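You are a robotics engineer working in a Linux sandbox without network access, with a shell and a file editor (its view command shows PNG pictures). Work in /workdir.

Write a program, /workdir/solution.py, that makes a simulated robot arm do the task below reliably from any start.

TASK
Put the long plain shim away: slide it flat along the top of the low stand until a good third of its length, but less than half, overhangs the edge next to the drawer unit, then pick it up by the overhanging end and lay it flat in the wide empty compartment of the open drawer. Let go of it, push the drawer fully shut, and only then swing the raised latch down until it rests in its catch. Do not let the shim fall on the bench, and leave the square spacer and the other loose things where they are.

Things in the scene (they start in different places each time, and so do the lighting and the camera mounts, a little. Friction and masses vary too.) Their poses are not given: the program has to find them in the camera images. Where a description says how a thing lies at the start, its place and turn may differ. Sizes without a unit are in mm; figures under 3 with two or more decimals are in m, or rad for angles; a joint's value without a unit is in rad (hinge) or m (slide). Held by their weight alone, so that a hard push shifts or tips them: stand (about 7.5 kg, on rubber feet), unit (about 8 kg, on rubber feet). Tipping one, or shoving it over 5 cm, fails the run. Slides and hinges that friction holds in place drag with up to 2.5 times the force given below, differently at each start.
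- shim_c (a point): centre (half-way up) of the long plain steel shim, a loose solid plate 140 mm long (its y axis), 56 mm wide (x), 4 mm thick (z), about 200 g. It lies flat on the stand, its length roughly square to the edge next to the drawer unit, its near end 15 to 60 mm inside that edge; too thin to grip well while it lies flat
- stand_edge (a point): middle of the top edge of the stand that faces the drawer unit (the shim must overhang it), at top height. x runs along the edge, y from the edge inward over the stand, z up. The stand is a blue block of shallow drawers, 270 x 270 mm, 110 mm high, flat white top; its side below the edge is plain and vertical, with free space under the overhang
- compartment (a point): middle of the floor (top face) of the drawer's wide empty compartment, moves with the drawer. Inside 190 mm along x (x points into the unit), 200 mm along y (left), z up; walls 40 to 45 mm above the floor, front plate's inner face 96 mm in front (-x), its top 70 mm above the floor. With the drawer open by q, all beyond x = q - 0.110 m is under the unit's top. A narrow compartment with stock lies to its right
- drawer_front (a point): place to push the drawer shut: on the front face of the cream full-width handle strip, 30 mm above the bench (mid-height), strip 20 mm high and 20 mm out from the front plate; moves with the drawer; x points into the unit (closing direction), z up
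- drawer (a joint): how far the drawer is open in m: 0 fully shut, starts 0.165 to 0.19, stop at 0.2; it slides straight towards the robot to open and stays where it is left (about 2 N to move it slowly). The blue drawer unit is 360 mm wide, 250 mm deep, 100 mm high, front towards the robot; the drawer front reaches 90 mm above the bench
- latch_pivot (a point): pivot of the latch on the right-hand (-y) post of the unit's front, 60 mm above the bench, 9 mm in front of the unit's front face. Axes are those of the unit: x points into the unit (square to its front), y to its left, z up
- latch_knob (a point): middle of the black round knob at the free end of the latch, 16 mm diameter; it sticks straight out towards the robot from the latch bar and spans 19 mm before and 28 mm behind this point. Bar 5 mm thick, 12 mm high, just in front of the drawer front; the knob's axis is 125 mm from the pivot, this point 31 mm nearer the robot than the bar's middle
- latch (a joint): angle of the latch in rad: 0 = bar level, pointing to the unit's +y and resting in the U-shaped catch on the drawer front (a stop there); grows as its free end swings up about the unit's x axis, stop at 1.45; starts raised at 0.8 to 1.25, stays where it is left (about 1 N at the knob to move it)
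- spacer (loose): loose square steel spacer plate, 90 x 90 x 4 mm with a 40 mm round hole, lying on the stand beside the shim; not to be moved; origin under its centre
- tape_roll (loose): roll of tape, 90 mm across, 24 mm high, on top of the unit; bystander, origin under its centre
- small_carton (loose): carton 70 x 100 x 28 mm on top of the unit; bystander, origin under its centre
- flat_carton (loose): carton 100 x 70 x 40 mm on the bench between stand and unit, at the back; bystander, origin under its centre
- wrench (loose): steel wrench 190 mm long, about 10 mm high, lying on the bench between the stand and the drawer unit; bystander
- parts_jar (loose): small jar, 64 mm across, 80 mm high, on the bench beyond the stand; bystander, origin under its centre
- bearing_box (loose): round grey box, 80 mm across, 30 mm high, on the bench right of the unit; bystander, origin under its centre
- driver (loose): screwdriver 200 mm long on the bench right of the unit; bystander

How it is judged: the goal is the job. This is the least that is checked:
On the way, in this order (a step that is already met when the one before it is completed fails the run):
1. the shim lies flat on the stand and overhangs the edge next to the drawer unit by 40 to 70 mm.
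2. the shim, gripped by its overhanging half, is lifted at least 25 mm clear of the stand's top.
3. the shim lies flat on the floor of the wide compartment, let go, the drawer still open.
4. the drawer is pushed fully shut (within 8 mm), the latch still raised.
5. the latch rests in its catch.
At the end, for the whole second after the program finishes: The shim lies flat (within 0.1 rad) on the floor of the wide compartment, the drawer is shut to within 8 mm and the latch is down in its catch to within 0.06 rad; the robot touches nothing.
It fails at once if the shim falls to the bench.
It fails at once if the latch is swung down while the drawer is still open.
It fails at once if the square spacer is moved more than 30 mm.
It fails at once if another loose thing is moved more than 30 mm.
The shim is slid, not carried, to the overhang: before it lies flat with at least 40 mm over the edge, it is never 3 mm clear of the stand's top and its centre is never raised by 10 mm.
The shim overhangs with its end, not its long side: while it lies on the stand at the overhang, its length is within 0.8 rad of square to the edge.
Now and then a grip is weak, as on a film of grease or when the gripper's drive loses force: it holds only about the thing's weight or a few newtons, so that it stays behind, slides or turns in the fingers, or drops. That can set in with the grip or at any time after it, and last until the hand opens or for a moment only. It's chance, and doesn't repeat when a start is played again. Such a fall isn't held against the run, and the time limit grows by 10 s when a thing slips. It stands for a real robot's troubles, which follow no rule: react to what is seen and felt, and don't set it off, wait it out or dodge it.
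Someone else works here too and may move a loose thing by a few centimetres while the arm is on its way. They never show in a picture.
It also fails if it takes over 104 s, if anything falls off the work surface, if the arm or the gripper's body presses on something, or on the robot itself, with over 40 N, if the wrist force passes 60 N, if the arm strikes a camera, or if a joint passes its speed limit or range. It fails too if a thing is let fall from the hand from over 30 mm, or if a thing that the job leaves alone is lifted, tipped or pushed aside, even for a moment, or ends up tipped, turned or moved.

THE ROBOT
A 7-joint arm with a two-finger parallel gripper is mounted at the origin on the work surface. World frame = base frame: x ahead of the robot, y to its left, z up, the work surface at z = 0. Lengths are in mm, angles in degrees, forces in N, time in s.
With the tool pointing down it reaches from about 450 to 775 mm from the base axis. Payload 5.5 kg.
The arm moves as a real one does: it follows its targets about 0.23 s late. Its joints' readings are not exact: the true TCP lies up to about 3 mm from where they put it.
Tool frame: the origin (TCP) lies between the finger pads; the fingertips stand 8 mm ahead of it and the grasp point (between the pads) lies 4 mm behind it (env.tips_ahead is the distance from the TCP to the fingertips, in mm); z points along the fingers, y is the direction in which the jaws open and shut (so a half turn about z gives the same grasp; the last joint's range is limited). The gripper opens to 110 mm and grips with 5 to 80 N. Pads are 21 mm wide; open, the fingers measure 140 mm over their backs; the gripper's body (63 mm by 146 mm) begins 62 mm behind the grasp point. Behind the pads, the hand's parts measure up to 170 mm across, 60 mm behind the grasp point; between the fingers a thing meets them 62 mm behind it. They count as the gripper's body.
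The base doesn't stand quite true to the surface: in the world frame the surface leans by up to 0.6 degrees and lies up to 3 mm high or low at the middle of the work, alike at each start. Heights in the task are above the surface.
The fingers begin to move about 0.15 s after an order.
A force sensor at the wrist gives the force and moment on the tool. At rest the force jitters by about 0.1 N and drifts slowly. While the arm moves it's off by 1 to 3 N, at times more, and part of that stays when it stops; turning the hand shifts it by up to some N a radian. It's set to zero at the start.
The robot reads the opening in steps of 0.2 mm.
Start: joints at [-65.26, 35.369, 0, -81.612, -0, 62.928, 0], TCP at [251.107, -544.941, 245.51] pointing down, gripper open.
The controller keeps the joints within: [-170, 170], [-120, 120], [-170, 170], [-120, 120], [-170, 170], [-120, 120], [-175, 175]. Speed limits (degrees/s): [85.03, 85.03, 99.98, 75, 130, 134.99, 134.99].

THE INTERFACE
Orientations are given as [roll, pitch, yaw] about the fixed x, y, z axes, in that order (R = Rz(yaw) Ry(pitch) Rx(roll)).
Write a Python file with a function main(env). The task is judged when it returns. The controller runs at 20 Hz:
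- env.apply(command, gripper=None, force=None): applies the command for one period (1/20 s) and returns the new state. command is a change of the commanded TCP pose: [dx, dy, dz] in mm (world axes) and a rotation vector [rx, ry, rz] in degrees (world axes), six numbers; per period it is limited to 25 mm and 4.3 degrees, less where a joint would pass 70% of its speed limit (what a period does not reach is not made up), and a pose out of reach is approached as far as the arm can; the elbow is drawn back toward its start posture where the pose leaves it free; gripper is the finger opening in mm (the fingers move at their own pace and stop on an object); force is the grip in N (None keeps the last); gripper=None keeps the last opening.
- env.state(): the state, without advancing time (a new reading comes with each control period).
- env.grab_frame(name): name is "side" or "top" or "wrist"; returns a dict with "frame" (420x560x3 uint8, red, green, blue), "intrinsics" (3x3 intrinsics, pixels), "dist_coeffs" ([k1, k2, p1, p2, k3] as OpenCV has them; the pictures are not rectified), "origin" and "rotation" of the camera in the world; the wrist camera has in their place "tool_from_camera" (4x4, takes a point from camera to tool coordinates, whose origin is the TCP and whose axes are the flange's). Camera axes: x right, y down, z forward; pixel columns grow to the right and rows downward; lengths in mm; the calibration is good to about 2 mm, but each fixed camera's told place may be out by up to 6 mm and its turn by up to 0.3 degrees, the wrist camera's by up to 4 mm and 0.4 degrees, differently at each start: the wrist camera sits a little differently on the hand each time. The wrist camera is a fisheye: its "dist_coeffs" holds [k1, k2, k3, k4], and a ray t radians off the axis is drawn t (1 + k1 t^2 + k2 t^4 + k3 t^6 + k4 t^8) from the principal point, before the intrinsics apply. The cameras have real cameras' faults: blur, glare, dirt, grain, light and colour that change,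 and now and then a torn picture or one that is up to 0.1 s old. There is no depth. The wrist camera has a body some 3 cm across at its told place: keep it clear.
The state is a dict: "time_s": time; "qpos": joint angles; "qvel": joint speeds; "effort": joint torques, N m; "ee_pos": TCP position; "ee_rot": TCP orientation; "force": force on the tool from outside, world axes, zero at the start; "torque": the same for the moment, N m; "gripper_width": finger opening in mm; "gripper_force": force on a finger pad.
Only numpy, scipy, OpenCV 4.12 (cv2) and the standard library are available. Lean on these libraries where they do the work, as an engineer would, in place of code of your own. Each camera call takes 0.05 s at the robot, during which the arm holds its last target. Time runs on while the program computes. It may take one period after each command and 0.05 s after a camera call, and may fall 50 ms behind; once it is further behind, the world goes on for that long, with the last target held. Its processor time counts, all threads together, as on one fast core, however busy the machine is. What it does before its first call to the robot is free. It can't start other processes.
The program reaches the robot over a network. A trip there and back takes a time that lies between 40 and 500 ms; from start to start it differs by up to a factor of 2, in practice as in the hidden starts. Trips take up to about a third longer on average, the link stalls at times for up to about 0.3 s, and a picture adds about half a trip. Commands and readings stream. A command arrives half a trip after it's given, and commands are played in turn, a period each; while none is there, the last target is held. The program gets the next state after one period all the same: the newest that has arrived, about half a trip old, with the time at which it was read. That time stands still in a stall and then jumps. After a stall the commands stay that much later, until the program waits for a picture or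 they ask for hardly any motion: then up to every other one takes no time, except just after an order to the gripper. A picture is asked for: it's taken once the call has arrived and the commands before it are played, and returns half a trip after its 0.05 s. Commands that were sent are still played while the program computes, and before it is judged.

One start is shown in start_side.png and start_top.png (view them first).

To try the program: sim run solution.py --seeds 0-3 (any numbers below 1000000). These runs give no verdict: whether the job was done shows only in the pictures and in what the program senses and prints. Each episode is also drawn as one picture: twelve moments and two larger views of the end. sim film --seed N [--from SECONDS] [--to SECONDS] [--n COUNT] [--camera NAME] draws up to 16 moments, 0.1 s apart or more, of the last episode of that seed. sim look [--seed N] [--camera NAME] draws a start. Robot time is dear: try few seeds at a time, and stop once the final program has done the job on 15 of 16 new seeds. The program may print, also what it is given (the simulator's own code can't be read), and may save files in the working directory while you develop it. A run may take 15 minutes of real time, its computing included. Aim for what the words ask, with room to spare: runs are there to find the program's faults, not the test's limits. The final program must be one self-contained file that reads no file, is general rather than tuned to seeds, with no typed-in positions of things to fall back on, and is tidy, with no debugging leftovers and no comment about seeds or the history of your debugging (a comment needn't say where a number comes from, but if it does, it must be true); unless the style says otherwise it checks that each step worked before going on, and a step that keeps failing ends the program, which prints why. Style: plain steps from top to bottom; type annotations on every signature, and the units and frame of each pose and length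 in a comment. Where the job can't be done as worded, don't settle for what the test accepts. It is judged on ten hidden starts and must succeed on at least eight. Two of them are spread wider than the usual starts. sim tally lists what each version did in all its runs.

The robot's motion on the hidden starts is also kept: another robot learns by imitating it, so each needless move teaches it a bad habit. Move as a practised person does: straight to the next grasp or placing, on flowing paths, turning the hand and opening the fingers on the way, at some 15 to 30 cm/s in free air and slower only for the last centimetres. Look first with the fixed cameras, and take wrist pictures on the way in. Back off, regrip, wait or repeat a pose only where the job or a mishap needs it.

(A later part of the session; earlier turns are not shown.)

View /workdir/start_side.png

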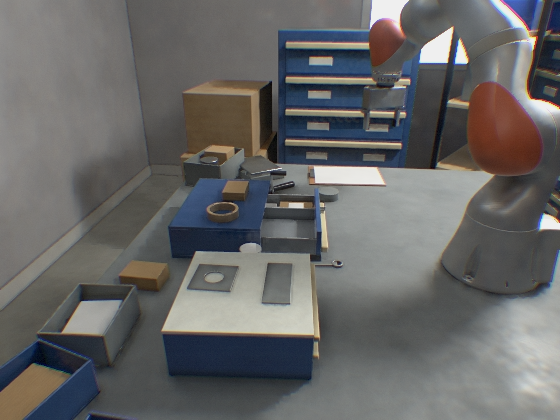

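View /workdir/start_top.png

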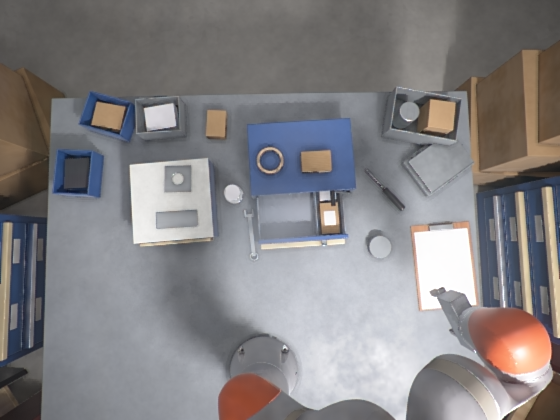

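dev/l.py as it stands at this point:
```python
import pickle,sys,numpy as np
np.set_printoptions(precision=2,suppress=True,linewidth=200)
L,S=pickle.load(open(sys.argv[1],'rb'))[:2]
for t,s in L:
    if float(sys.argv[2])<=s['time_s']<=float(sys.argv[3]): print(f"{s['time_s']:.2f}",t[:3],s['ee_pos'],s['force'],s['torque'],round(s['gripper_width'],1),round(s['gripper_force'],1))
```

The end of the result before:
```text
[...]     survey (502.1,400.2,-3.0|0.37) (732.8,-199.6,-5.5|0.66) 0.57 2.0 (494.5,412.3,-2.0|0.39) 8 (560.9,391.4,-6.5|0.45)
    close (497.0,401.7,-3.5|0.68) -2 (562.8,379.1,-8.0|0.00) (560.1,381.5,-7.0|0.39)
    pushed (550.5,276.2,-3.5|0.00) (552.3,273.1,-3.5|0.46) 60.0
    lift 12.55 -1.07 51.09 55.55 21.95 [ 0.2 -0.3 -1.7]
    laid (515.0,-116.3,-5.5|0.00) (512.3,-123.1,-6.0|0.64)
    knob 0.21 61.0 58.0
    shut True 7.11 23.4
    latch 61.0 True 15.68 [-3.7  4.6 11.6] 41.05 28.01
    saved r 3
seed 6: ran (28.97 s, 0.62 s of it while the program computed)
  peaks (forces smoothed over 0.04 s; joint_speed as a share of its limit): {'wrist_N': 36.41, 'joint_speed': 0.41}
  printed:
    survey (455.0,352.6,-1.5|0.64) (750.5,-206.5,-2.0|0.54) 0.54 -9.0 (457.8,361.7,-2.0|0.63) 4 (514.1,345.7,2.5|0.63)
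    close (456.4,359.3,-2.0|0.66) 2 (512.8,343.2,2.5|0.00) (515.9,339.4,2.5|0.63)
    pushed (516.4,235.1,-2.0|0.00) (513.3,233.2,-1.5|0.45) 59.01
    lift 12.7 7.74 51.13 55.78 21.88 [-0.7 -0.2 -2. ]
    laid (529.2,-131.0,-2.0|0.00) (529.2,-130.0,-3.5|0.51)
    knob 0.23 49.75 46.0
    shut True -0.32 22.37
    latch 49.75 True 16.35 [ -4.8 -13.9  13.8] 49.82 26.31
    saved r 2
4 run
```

```bash
cd /workdir; python dev/l.py data/r3.pkl 22.9 29.3 | awk 'NR%2==0 || $1>27.5'; python dev/l.py data/r2.pkl 25.7 27.3;  python dev/l.py data/r5.pkl 11.0 13.5
```

```text
22.95 [ 585.23 -144.19   34.31] [ 583.01 -143.93   34.23] [-3.23  0.79 -0.44] [ 0.18  0.58 -0.05] 0.4 1.5
23.02 [ 585.69 -144.24   34.31] [ 583.3  -143.95   34.22] [-3.01  0.62 -0.55] [ 0.19  0.58 -0.04] 0.4 1.5
23.16 [ 586.15 -144.28   34.31] [ 583.95 -144.01   34.2 ] [-3.45  0.61 -0.57] [ 0.19  0.58 -0.04] 0.4 1.5
23.26 [ 586.62 -144.33   34.3 ] [ 584.24 -144.01   34.17] [-7.1   1.11  1.89] [ 0.25  1.3  -0.08] 0.4 3.4
23.36 [ 586.75 -144.34   34.3 ] [ 584.3  -144.09   34.1 ] [-11.37   1.66   5.48] [ 0.36  2.13 -0.11] 0.4 5.6
23.44 [ 580.18 -143.69   34.24] [ 584.43 -144.05   34.1 ] [-15.21   2.17   8.41] [ 0.47  2.87 -0.11] 0.4 7.6
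23.56 [ 578.49 -143.53   36.33] [ 584.53 -144.07   34.07] [-21.38   3.12  13.17] [ 0.62  3.99 -0.11] 0.4 10.6
23.65 [ 574.43 -143.15   43.67] [ 584.54 -144.1    34.05] [-19.25   2.58  12.82] [ 0.55  3.62 -0.1 ] 0.4 9.7
23.74 [ 571.16 -142.84   60.19] [ 583.85 -143.99   34.16] [-0.25 -0.56 -0.31] [-0.03 -0.01 -0.03] 0.4 0.0
23.85 [ 570.35 -142.88   84.71] [ 581.61 -143.86   34.85] [-0.06 -0.46 -1.02] [-0.04  0.01 -0.02] 20.4 0.0
23.96 [ 570.04 -145.87  110.38] [ 578.46 -143.52   37.96] [-1.01 -0.81 -0.91] [-0.03  0.02 -0.02] 47.9 0.0
24.06 [ 568.97 -157.    132.64] [ 575.31 -143.28   46.12] [-0.31 -0.14 -1.64] [-0.03  0.04 -0.03] 51.5 0.0
24.16 [ 567.25 -174.89  152.03] [ 573.01 -143.14   61.13] [-0.65 -1.42 -1.8 ] [-0.01  0.04 -0.03] 52.0 0.0
24.26 [ 565.39 -194.17  170.82] [ 571.86 -144.03   81.44] [-0.72  0.92 -0.51] [ 0.03  0.02 -0.02] 52.0 0.0
24.35 [ 563.56 -213.19  188.18] [ 571.13 -148.02  101.73] [-0.34  1.12 -0.  ] [ 0.05  0.01 -0.02] 52.0 0.0
24.43 [ 561.85 -231.01  198.78] [ 570.2  -155.69  119.65] [0.25 1.71 0.2 ] [ 0.06  0.01 -0.02] 52.0 0.0
24.56 [ 560.27 -247.42  201.52] [ 568.51 -173.23  144.99] [ 0.05  0.27 -0.41] [ 0.02  0.01 -0.02] 52.0 0.0
24.66 [ 558.74 -263.23  201.53] [ 566.89 -190.29  163.95] [-0.1   0.19  0.41] [-0.01  0.01 -0.01] 52.0 0.0
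24.76 [ 557.49 -276.31  199.91] [ 565.15 -208.07  180.01] [-0.02  0.11  0.43] [-0.03  0.01 -0.01] 52.0 0.0
24.86 [ 556.89 -282.53  194.42] [ 563.3  -225.39  190.83] [-0.34 -1.34  1.35] [-0.03  0.01 -0.02] 52.0 0.0
24.94 [ 556.79 -283.51  185.97] [ 561.82 -239.27  195.88] [ 0.16 -0.74  1.42] [-0.03  0.01 -0.02] 52.0 0.0
25.04 [ 556.79 -283.51  177.09] [ 560.14 -254.93  198.69] [-0.42 -0.95  0.61] [-0.06  0.01 -0.01] 52.0 0.0
25.13 [ 556.79 -283.51  170.03] [ 558.82 -266.83  198.38] [-0.28 -2.32  1.9 ] [-0.1   0.02 -0.02] 52.0 0.0
25.25 [ 556.79 -283.51  166.98] [ 557.71 -276.38  193.96] [-0.31 -1.5   0.65] [-0.09  0.02 -0.02] 52.0 0.0
25.36 [ 556.79 -283.51  166.59] [ 557.21 -280.52  186.82] [ 0.16 -0.66  0.41] [-0.05  0.   -0.01] 52.0 0.0
25.46 [ 556.79 -283.51  166.59] [ 556.99 -282.2   179.55] [ 0.13 -0.47 -0.48] [-0.04  0.01 -0.02] 52.0 0.0
25.55 [ 556.79 -283.51  166.59] [ 556.84 -282.85  173.99] [-0.11 -0.26 -0.58] [-0.04  0.01 -0.02] 52.0 0.0
25.66 [ 556.79 -283.51  166.59] [ 556.77 -283.24  169.92] [ 0.36 -0.37 -0.25] [-0.03  0.02 -0.02] 52.0 0.0
25.76 [ 556.79 -283.51  166.59] [ 556.78 -283.38  168.06] [-0.32 -0.57  0.1 ] [-0.04  0.01 -0.02] 45.2 0.0
25.85 [ 556.79 -283.51  166.59] [ 556.81 -283.27  167.34] [0.6  1.1  0.76] [ 0.16 -0.08 -0.05] 15.7 6.8
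25.96 [ 556.9  -282.37  165.81] [ 556.83 -283.34  167.07] [-2.25  3.05  9.12] [ 0.64  0.4  -0.06] 15.7 7.0
26.05 [ 557.45 -276.72  161.73] [ 556.85 -283.29  166.99] [-2.69  3.83 10.36] [ 0.82  0.48 -0.06] 15.7 7.0
26.16 [ 558.39 -266.94  153.89] [ 556.88 -283.25  166.97] [-3.    4.43 11.07] [ 0.9   0.52 -0.05] 15.7 7.0
26.26 [ 559.36 -256.88  144.28] [ 556.9  -282.91  166.67] [-3.07  4.51 12.04] [ 1.    0.56 -0.04] 15.7 7.0
26.34 [ 560.22 -247.88  133.66] [ 557.08 -281.28  165.57] [-3.29  5.1  13.31] [ 1.15  0.6  -0.03] 15.7 7.0
26.45 [ 560.98 -240.02  122.18] [ 557.62 -276.06  161.49] [-2.64  5.48 11.5 ] [ 1.27  0.61 -0.04] 15.7 7.0
26.56 [ 561.62 -233.37  109.94] [ 558.5  -267.73  154.45] [-2.84  7.7  11.85] [ 1.57  0.59 -0.03] 15.7 7.0
26.66 [ 562.14 -227.99   97.08] [ 559.43 -258.88  145.94] [-3.1  10.28 12.88] [ 1.97  0.66 -0.03] 15.7 7.0
26.76 [ 562.53 -223.95   83.74] [ 560.23 -250.13  135.96] [-4.14 12.05 11.87] [ 2.44  0.8  -0.02] 15.9 7.0
26.85 [ 562.78 -221.27   70.1 ] [ 560.86 -242.72  125.83] [-4.49 13.91 10.84] [ 2.71  0.86 -0.01] 15.9 7.0
26.95 [ 562.92 -219.89   57.98] [ 561.46 -235.74  113.97] [-4.36 14.52  9.5 ] [ 2.77  0.89 -0.02] 15.9 7.0
27.06 [ 562.96 -219.46   51.52] [ 561.96 -229.55  100.34] [-4.16 13.72  6.74] [ 2.74  0.91 -0.01] 16.1 7.0
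27.15 [ 562.96 -219.4    50.31] [ 562.4  -225.51   88.38] [-4.29 14.12  6.02] [ 2.72  0.82 -0.01] 16.4 7.0
27.25 [ 562.96 -219.4    50.31] [ 562.58 -222.28   75.37] [-4.75 14.21  3.87] [ 2.68  0.75 -0.03] 16.4 7.0
27.36 [ 562.96 -219.4    50.31] [ 562.66 -220.13   63.54] [-3.27 12.56  1.33] [ 2.19  0.58 -0.04] 15.9 7.0
27.45 [ 562.96 -219.4    50.18] [ 562.69 -219.48   57.14] [-2.64  8.2   1.16] [ 1.52  0.52 -0.04] 15.7 7.0
27.45 [ 562.96 -219.4    47.12] [ 562.69 -219.48   57.14] [-2.64  8.2   1.16] [ 1.52  0.52 -0.04] 15.7 7.0
27.65 [ 562.96 -219.4    47.12] [ 562.65 -219.12   51.58] [-3.52  4.39  2.06] [ 0.85  0.59 -0.04] 15.7 7.0
27.71 [ 562.96 -219.4    44.62] [ 562.69 -219.08   51.06] [-3.62  4.18  1.78] [ 0.78  0.61 -0.04] 15.7 7.0
27.76 [ 562.96 -219.4    42.12] [ 562.65 -219.1    50.75] [-3.55  4.04  1.95] [ 0.76  0.61 -0.04] 15.7 7.0
27.80 [ 562.96 -219.4    40.73] [ 562.71 -219.07   50.52] [-4.01  4.13  2.21] [ 0.78  0.67 -0.04] 15.7 7.0
27.87 [ 562.96 -219.4    40.51] [ 562.7  -219.07   49.65] [-3.9   4.11  1.61] [ 0.75  0.66 -0.04] 15.7 7.0
27.90 [ 562.96 -219.4    39.64] [ 562.65 -219.09   49.15] [-3.5   4.29  1.66] [ 0.72  0.64 -0.04] 15.7 7.0
27.95 [ 562.96 -219.4    39.13] [ 562.68 -219.09   48.42] [-3.72  4.1   2.14] [ 0.75  0.68 -0.04] 15.7 7.0
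28.01 [ 562.96 -219.4    38.4 ] [ 562.8  -219.08   47.37] [-3.67  4.64 11.6 ] [ 0.95  0.63 -0.05] 15.7 7.0
28.02 [ 562.96 -219.4    38.4 ] [ 562.89 -219.14   46.99] [-3.14  4.61 11.81] [ 0.94  0.54 -0.05] 15.7 7.0
28.07 [ 562.96 -219.4    38.4 ] [ 563.06 -219.16   45.69] [-2.26  4.35 11.69] [ 0.88  0.27 -0.06] 15.7 7.0
28.16 [ 562.96 -219.4    38.4 ] [ 563.2  -219.13   43.61] [-0.79  4.25 11.04] [ 0.84  0.09 -0.06] 15.7 7.0
28.21 [ 562.96 -219.4    38.4 ] [ 563.25 -219.17   42.57] [-0.36  4.4  11.35] [ 0.81  0.03 -0.06] 15.7 7.0
28.23 [ 562.96 -219.4    38.4 ] [ 563.29 -219.12   42.12] [-2.41  5.43 23.3 ] [ 1.01  0.42 -0.08] 15.5 20.0
28.29 [ 562.96 -219.4    38.7 ] [ 563.36 -219.19   41.45] [-6.11  7.13 34.9 ] [ 1.37  1.1  -0.06] 15.5 20.0
28.36 [ 562.68 -218.4    45.31] [ 563.48 -219.2    40.73] [-5.44  7.04 33.71] [ 1.3   0.91 -0.06] 15.2 20.0
28.41 [ 562.68 -218.4    45.31] [ 563.25 -219.36   39.79] [-0.32 -0.56 -0.39] [-0.04  0.04 -0.01] 24.4 0.0
28.46 [ 562.68 -218.4    45.31] [ 563.   -219.39   39.17] [-0.29 -0.58 -0.23] [-0.03  0.02 -0.02] 36.7 0.0
28.51 [ 562.68 -218.4    45.31] [ 562.91 -219.41   38.84] [-0.36 -0.49  0.06] [-0.04  0.01 -0.02] 41.4 0.0
28.54 [ 562.68 -218.4    45.31] [ 562.94 -219.4    38.76] [-0.3  -0.42  0.08] [-0.03  0.01 -0.02] 42.8 0.0
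28.58 [ 562.68 -218.4    45.31] [ 562.87 -219.4    38.8 ] [-0.31 -0.57 -0.7 ] [-0.05  0.01 -0.02] 43.5 0.0
28.66 [ 562.68 -218.4    45.31] [ 562.81 -219.14   40.29] [-0.54 -0.45 -0.22] [-0.02  0.02 -0.02] 43.9 0.0
28.71 [ 562.68 -218.4    45.31] [ 562.79 -218.97   41.63] [-0.59 -0.8   0.08] [-0.02  0.02 -0.02] 43.9 0.0
28.77 [ 562.68 -218.4    45.31] [ 562.78 -218.76   42.87] [-0.99 -0.59  0.26] [-0.03  0.01 -0.02] 43.9 0.0
28.81 [ 562.68 -218.4    45.31] [ 562.77 -218.7    43.54] [-0.63 -0.46  0.37] [-0.02  0.02 -0.02] 43.9 0.0
28.86 [ 562.68 -218.4    45.31] [ 562.75 -218.59   44.11] [-0.32 -0.58  0.05] [-0.03  0.02 -0.02] 43.9 0.0
28.90 [ 562.68 -218.4    45.31] [ 562.71 -218.53   44.44] [-0.48 -0.7  -0.08] [-0.02  0.02 -0.02] 43.9 0.0
28.97 [ 562.68 -218.4    45.31] [ 562.74 -218.46   44.82] [-0.37 -0.56  0.03] [-0.02  0.02 -0.02] 43.9 0.0
29.01 [ 562.68 -218.4    45.31] [ 562.69 -218.49   44.97] [-0.26 -0.45 -0.06] [-0.02  0.02 -0.02] 43.9 0.0
29.06 [ 562.68 -218.4    45.31] [ 562.69 -218.48   45.08] [-0.22 -0.65 -0.22] [-0.03  0.03 -0.02] 43.9 0.0
29.09 [ 562.68 -218.4    45.31] [ 562.67 -218.49   45.12] [-0.31 -0.64 -0.26] [-0.03  0.02 -0.02] 43.9 0.0
29.15 [ 562.68 -218.4    45.31] [ 562.68 -218.38   45.21] [-0.4  -0.65 -0.09] [-0.03  0.02 -0.03] 43.9 0.0
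25.70 [ 581.39 -231.17   55.94] [ 580.69 -251.61  122.8 ] [-7.62 11.78  8.4 ] [2.32 1.24 0.01] 15.9 7.0
25.76 [ 581.4  -230.97   52.63] [ 580.8  -247.97  116.  ] [-6.95 10.19  6.53] [1.95 1.22 0.  ] 15.9 7.0
25.79 [ 581.4  -230.89   50.92] [ 580.84 -246.03  111.96] [-6.69  9.41  5.91] [1.72 1.2  0.  ] 15.9 7.0
25.86 [ 581.4  -230.87   50.32] [ 580.94 -242.51  103.65] [-6.45  6.54  3.87] [ 1.2   1.18 -0.  ] 15.7 7.0
25.93 [ 581.4  -230.87   50.22] [ 580.96 -239.55   95.06] [-6.84  3.34  2.24] [0.65 1.19 0.01] 15.7 7.0
25.96 [ 581.4  -230.87   50.22] [ 581.07 -238.28   90.77] [-6.58  1.97  2.63] [ 0.38  1.17 -0.  ] 15.7 7.0
26.01 [ 581.4  -230.87   50.22] [ 581.1  -236.64   84.2 ] [-6.76 -0.56  2.04] [-0.14  1.06 -0.01] 15.7 7.0
26.01 [ 581.4  -230.87   50.22] [ 581.1  -236.64   84.2 ] [-6.76 -0.56  2.04] [-0.14  1.06 -0.01] 15.7 7.0
26.12 [ 581.4  -230.87   50.22] [ 581.15 -234.09   70.67] [-5.21 -5.74  0.02] [-1.12  0.88 -0.07] 15.7 7.0
26.17 [ 581.4  -230.87   50.22] [ 581.15 -233.5    65.42] [-4.68 -9.81 -0.67] [-1.88  0.82 -0.06] 15.9 7.0
26.23 [ 581.4  -230.87   50.22] [ 581.16 -233.11   60.54] [ -4.18 -13.38  -0.23] [-2.63  0.76 -0.03] 15.9 7.0
26.26 [ 581.4  -230.87   50.22] [ 581.14 -232.99   58.34] [ -4.08 -14.63   0.21] [-2.71  0.75 -0.04] 16.1 7.0
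26.31 [ 581.4  -230.87   48.33] [ 581.31 -232.84   56.05] [ -4.75 -13.9   13.85] [-2.79  0.72 -0.04] 16.4 7.0
26.37 [ 581.4  -230.87   48.33] [ 581.55 -232.69   54.26] [ -3.38 -13.64  13.64] [-2.77  0.51 -0.03] 16.8 7.0
26.43 [ 581.4  -230.87   48.33] [ 581.65 -232.54   53.01] [ -3.03 -13.72  14.27] [-2.76  0.4  -0.03] 17.0 7.0
26.48 [ 581.4  -230.87   48.33] [ 581.72 -232.48   52.32] [ -3.   -13.88  14.66] [-2.75  0.36 -0.03] 17.2 7.0
26.52 [ 581.4  -230.87   48.33] [ 581.75 -232.38   51.85] [ -2.62 -13.88  14.52] [-2.75  0.33 -0.02] 17.2 7.0
26.57 [ 581.4  -230.87   48.33] [ 581.74 -232.33   51.56] [ -2.46 -14.    14.75] [-2.75  0.32 -0.02] 17.5 7.0
26.62 [ 581.4  -230.87   48.63] [ 581.75 -232.34   51.31] [ -2.89 -13.72  15.8 ] [-2.74  0.35 -0.02] 17.5 7.0
26.65 [ 581.4  -230.87   49.92] [ 581.74 -232.9    51.28] [ -3.45 -14.01  18.61] [-2.77  0.61 -0.08] 15.5 20.0
26.68 [ 581.4  -230.87   52.92] [ 581.77 -232.71   51.11] [ -4.83 -16.73  23.09] [-3.28  0.7  -0.08] 15.5 20.0
26.77 [ 581.4  -230.87   57.92] [ 581.88 -232.66   50.62] [  0.73 -13.09   5.81] [-2.   -0.04 -0.01] 16.1 4.7
26.82 [ 581.4  -230.87   64.62] [ 581.57 -231.51   49.53] [-0.8   0.79 -0.32] [0.07 0.03 0.02] 27.1 0.0
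26.87 [ 581.4  -230.87   72.33] [ 581.45 -231.01   49.01] [-1.03  0.25 -0.01] [0.04 0.03 0.02] 37.0 0.0
26.93 [ 581.4  -230.87   80.33] [ 581.4  -230.87   48.67] [-1.03 -0.    0.15] [0.01 0.02 0.03] 41.9 0.0
26.97 [ 581.4  -230.87   88.33] [ 581.42 -230.91   48.61] [-0.83  0.02  0.11] [0.01 0.03 0.03] 43.2 0.0
27.02 [ 581.4  -230.87   96.33] [ 581.37 -230.83   48.66] [-0.94  0.02 -0.2 ] [0.01 0.02 0.03] 43.7 0.0
27.06 [ 581.4  -230.87  104.25] [ 581.38 -230.9    48.98] [-0.82  0.01 -0.42] [0.01 0.02 0.03] 43.9 0.0
27.11 [ 581.4  -230.87  111.7 ] [ 581.31 -230.82   49.92] [-0.95  0.38 -0.79] [0.01 0.02 0.02] 43.9 0.0
27.16 [ 581.4  -230.87  117.95] [ 581.33 -230.83   51.93] [-0.44  0.28 -0.98] [0.   0.02 0.02] 43.9 0.0
27.22 [ 581.4  -230.87  122.42] [ 581.35 -230.81   55.77] [-1.2  -0.58 -1.2 ] [0.01 0.03 0.02] 43.9 0.0
27.27 [ 581.4  -230.87  124.97] [ 581.34 -230.88   60.32] [-1.2  -0.18 -0.4 ] [-0.01  0.03  0.02] 43.9 0.0
27.30 [ 581.4  -230.87  126.  ] [ 581.37 -230.87   63.9 ] [-0.79 -0.24 -0.15] [0.01 0.02 0.01] 43.9 0.0
11.00 [625.42  88.33 113.48] [626.92  98.61 131.6 ] [-0.19 -1.32  0.39] [-0.07  0.01  0.  ] 80.0 0.0
11.05 [625.42  88.33 113.42] [626.46  95.38 129.75] [-0.29 -0.74  1.08] [-0.05  0.01 -0.  ] 80.0 0.0
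11.09 [625.42  88.33 113.42] [626.27  93.45 128.02] [-0.53 -0.73  0.63] [-0.03 -0.   -0.  ] 80.0 0.0
11.15 [625.42  88.33 113.42] [625.92  91.46 125.28] [-0.42 -0.31  0.04] [-0.03  0.   -0.01] 80.0 0.0
11.18 [625.42  88.33 113.42] [625.8   90.73 123.67] [-0.09 -0.6   0.05] [-0.01  0.01 -0.  ] 80.0 0.0
11.23 [625.42  88.33 113.42] [625.66  89.91 121.35] [-0.26 -0.53  0.01] [-0.01  0.    0.  ] 80.0 0.0
11.28 [625.42  88.33 113.42] [625.58  89.42 119.6 ] [-0.21  0.1   0.16] [-0.  0. -0.] 80.0 0.0
11.35 [625.42  88.33 113.42] [625.47  88.95 117.15] [-0.46 -0.51 -0.49] [ 0.    0.   -0.01] 80.0 0.0
11.38 [625.42  88.33 113.42] [625.43  88.71 116.31] [-0.19 -0.77 -0.38] [ 0. -0. -0.] 80.0 0.0
11.44 [625.42  88.33 113.42] [625.39  88.59 115.26] [-0.07 -0.36 -0.03] [ 0.01 -0.   -0.  ] 77.1 0.0
11.49 [625.42  88.33 113.42] [625.38  88.46 114.66] [-0.27 -0.36 -0.13] [ 0.01 -0.   -0.01] 62.9 0.0
11.54 [625.42  88.33 113.42] [625.42  88.45 114.28] [-1.08 -0.27  4.47] [0.1  0.16 0.02] 55.6 21.9
11.58 [625.42  88.33 113.6 ] [625.48  88.42 114.14] [-1.32 -0.3   6.25] [0.1  0.25 0.02] 55.6 21.9
11.65 [625.42  88.33 114.41] [625.5   88.45 114.  ] [-1.8  -0.35  8.48] [0.12 0.31 0.02] 55.6 21.9
11.69 [625.42  88.33 116.29] [625.52  88.34 113.95] [-1.9  -0.37  9.19] [0.13 0.34 0.02] 55.6 21.9
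11.74 [625.42  88.33 119.41] [625.55  88.42 113.92] [-2.04 -0.28  9.92] [0.14 0.36 0.03] 55.6 21.9
11.79 [625.42  88.33 123.6 ] [625.53  88.37 113.85] [-1.95 -0.14  9.85] [0.16 0.35 0.02] 55.6 21.9
11.81 [625.42  88.33 128.42] [625.56  88.4  113.85] [-1.92 -0.34  9.97] [0.16 0.35 0.03] 55.6 21.9
11.88 [625.42  88.33 133.42] [625.54  88.37 113.83] [-1.88 -0.08 10.02] [0.19 0.36 0.02] 55.6 21.9
11.92 [625.42  88.33 138.27] [625.52  88.39 113.9 ] [-1.95  0.14  9.08] [0.19 0.33 0.02] 55.6 21.9
11.97 [625.42  88.33 142.59] [625.53  88.41 114.16] [-0.65  0.86  5.11] [0.26 0.11 0.01] 55.6 21.9
12.03 [625.42  88.33 145.93] [625.4   88.4  115.04] [-0.05 -0.36 -2.41] [-0.04  0.01 -0.  ] 55.6 21.9
12.10 [625.42  88.33 148.05] [625.28  88.3  117.21] [-0.11 -0.05 -2.91] [-0.05  0.01 -0.01] 55.6 21.9
12.14 [625.42  88.33 149.07] [625.26  88.31 119.32] [-0.02  0.   -3.03] [-0.05  0.01  0.  ] 55.6 21.9
12.19 [625.42  88.33 149.38] [625.3   88.32 122.52] [ 0.43 -0.57 -2.12] [-0.05  0.01 -0.  ] 55.6 21.9
12.22 [625.42  88.33 149.42] [625.31  88.29 124.32] [ 0.67 -0.48 -2.21] [-0.05  0.02 -0.  ] 55.6 21.9
12.27 [625.42  88.33 149.42] [625.37  88.3  128.21] [ 0.43 -0.91 -1.8 ] [-0.05  0.01 -0.  ] 55.6 21.9
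12.35 [625.42  88.33 149.42] [625.43  88.29 134.84] [-0.02 -0.14 -1.09] [-0.05  0.01 -0.01] 55.6 21.9
12.39 [625.42  88.33 149.42] [625.42  88.3  137.88] [-0.08 -0.02 -1.03] [-0.04  0.01 -0.01] 55.6 21.9
12.45 [625.3   87.94 149.42] [625.45  88.34 141.49] [ 0.09 -0.28 -0.94] [-0.05  0.01 -0.  ] 55.6 21.9
12.50 [624.77  86.25 149.42] [625.47  88.33 143.88] [ 0.1  -0.9  -1.29] [-0.04  0.02 -0.  ] 55.6 21.9
12.54 [623.55  82.31 149.42] [625.46  88.3  145.38] [-0.04 -0.39 -1.49] [-0.05  0.01 -0.01] 55.6 21.9
12.58 [621.51  75.74 149.42] [625.44  88.33 146.49] [-0.1  -0.46 -1.63] [-0.05  0.01  0.01] 55.6 21.9
12.62 [618.77  66.94 149.42] [625.42  88.31 147.31] [-0.22 -0.57 -1.35] [-0.05  0.01 -0.01] 55.6 21.9
12.66 [615.63  56.82 149.42] [625.41  88.31 147.8 ] [-0.05 -0.37 -1.35] [-0.05  0.01 -0.01] 55.6 21.9
12.75 [612.37  46.31 149.42] [625.18  87.73 148.59] [ 0.42  0.63 -1.46] [ 0.01 -0.01 -0.  ] 55.6 21.9
12.78 [609.1   35.81 149.43] [625.07  87.3  148.73] [ 0.57  1.15 -1.64] [ 0.03 -0.02  0.  ] 55.6 21.9
12.84 [605.9   25.42 149.3 ] [624.17  84.76 148.96] [ 0.34  1.96 -1.59] [ 0.05 -0.01 -0.  ] 55.6 21.9
12.90 [602.96  15.48 148.64] [622.97  80.7  149.14] [ 0.06  1.98 -1.85] [ 0.07 -0.03 -0.01] 55.6 21.9
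12.95 [600.51   6.42 146.96] [621.45  75.53 149.23] [ 0.65  0.83 -1.46] [ 0.07 -0.02  0.  ] 55.6 21.9
12.97 [598.73  -1.47 143.93] [620.48  72.36 149.24] [ 0.62  1.01 -1.83] [ 0.05 -0.01 -0.  ] 55.6 21.9
13.03 [597.57  -8.25 139.6 ] [618.35  65.01 149.28] [-0.24  1.19 -1.13] [ 0.02 -0.01  0.  ] 55.6 21.9
13.09 [596.85 -14.25 134.37] [615.    53.74 149.29] [ 0.45  0.79 -1.57] [-0. -0. -0.] 55.6 21.9
13.12 [596.32 -19.91 128.75] [613.21  47.64 149.24] [ 0.38  0.63 -0.76] [-0.03  0.01 -0.  ] 55.6 21.9
13.18 [595.83 -25.51 123.05] [610.06  36.79 148.96] [ 0.47 -0.92 -2.08] [-0.06  0.01 -0.  ] 55.6 21.9
13.24 [595.34 -31.1  117.35] [607.02  26.05 148.07] [ 0.12 -0.15 -1.22] [-0.08  0.02 -0.  ] 55.6 21.9
13.30 [594.85 -36.7  111.65] [604.26  15.92 146.19] [-0.98 -0.14 -1.01] [-0.13  0.04 -0.  ] 55.6 21.9
13.32 [594.36 -42.29 105.94] [603.22  11.95 145.15] [-0.12 -0.07 -1.47] [-0.11  0.04 -0.  ] 55.6 21.9
13.39 [593.87 -47.89 100.24] [600.98   2.27 141.54] [ 0.44 -0.44 -1.69] [-0.09  0.04 -0.  ] 55.6 21.9
13.45 [593.38 -53.48  94.54] [599.46  -5.4  137.3 ] [-0.69 -0.42 -1.05] [-0.07  0.02 -0.  ] 55.6 21.9
13.49 [592.9  -58.94  88.84] [598.58 -10.58 133.74] [-0.27 -0.12 -1.39] [-0.08  0.02  0.  ] 55.6 21.9
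```

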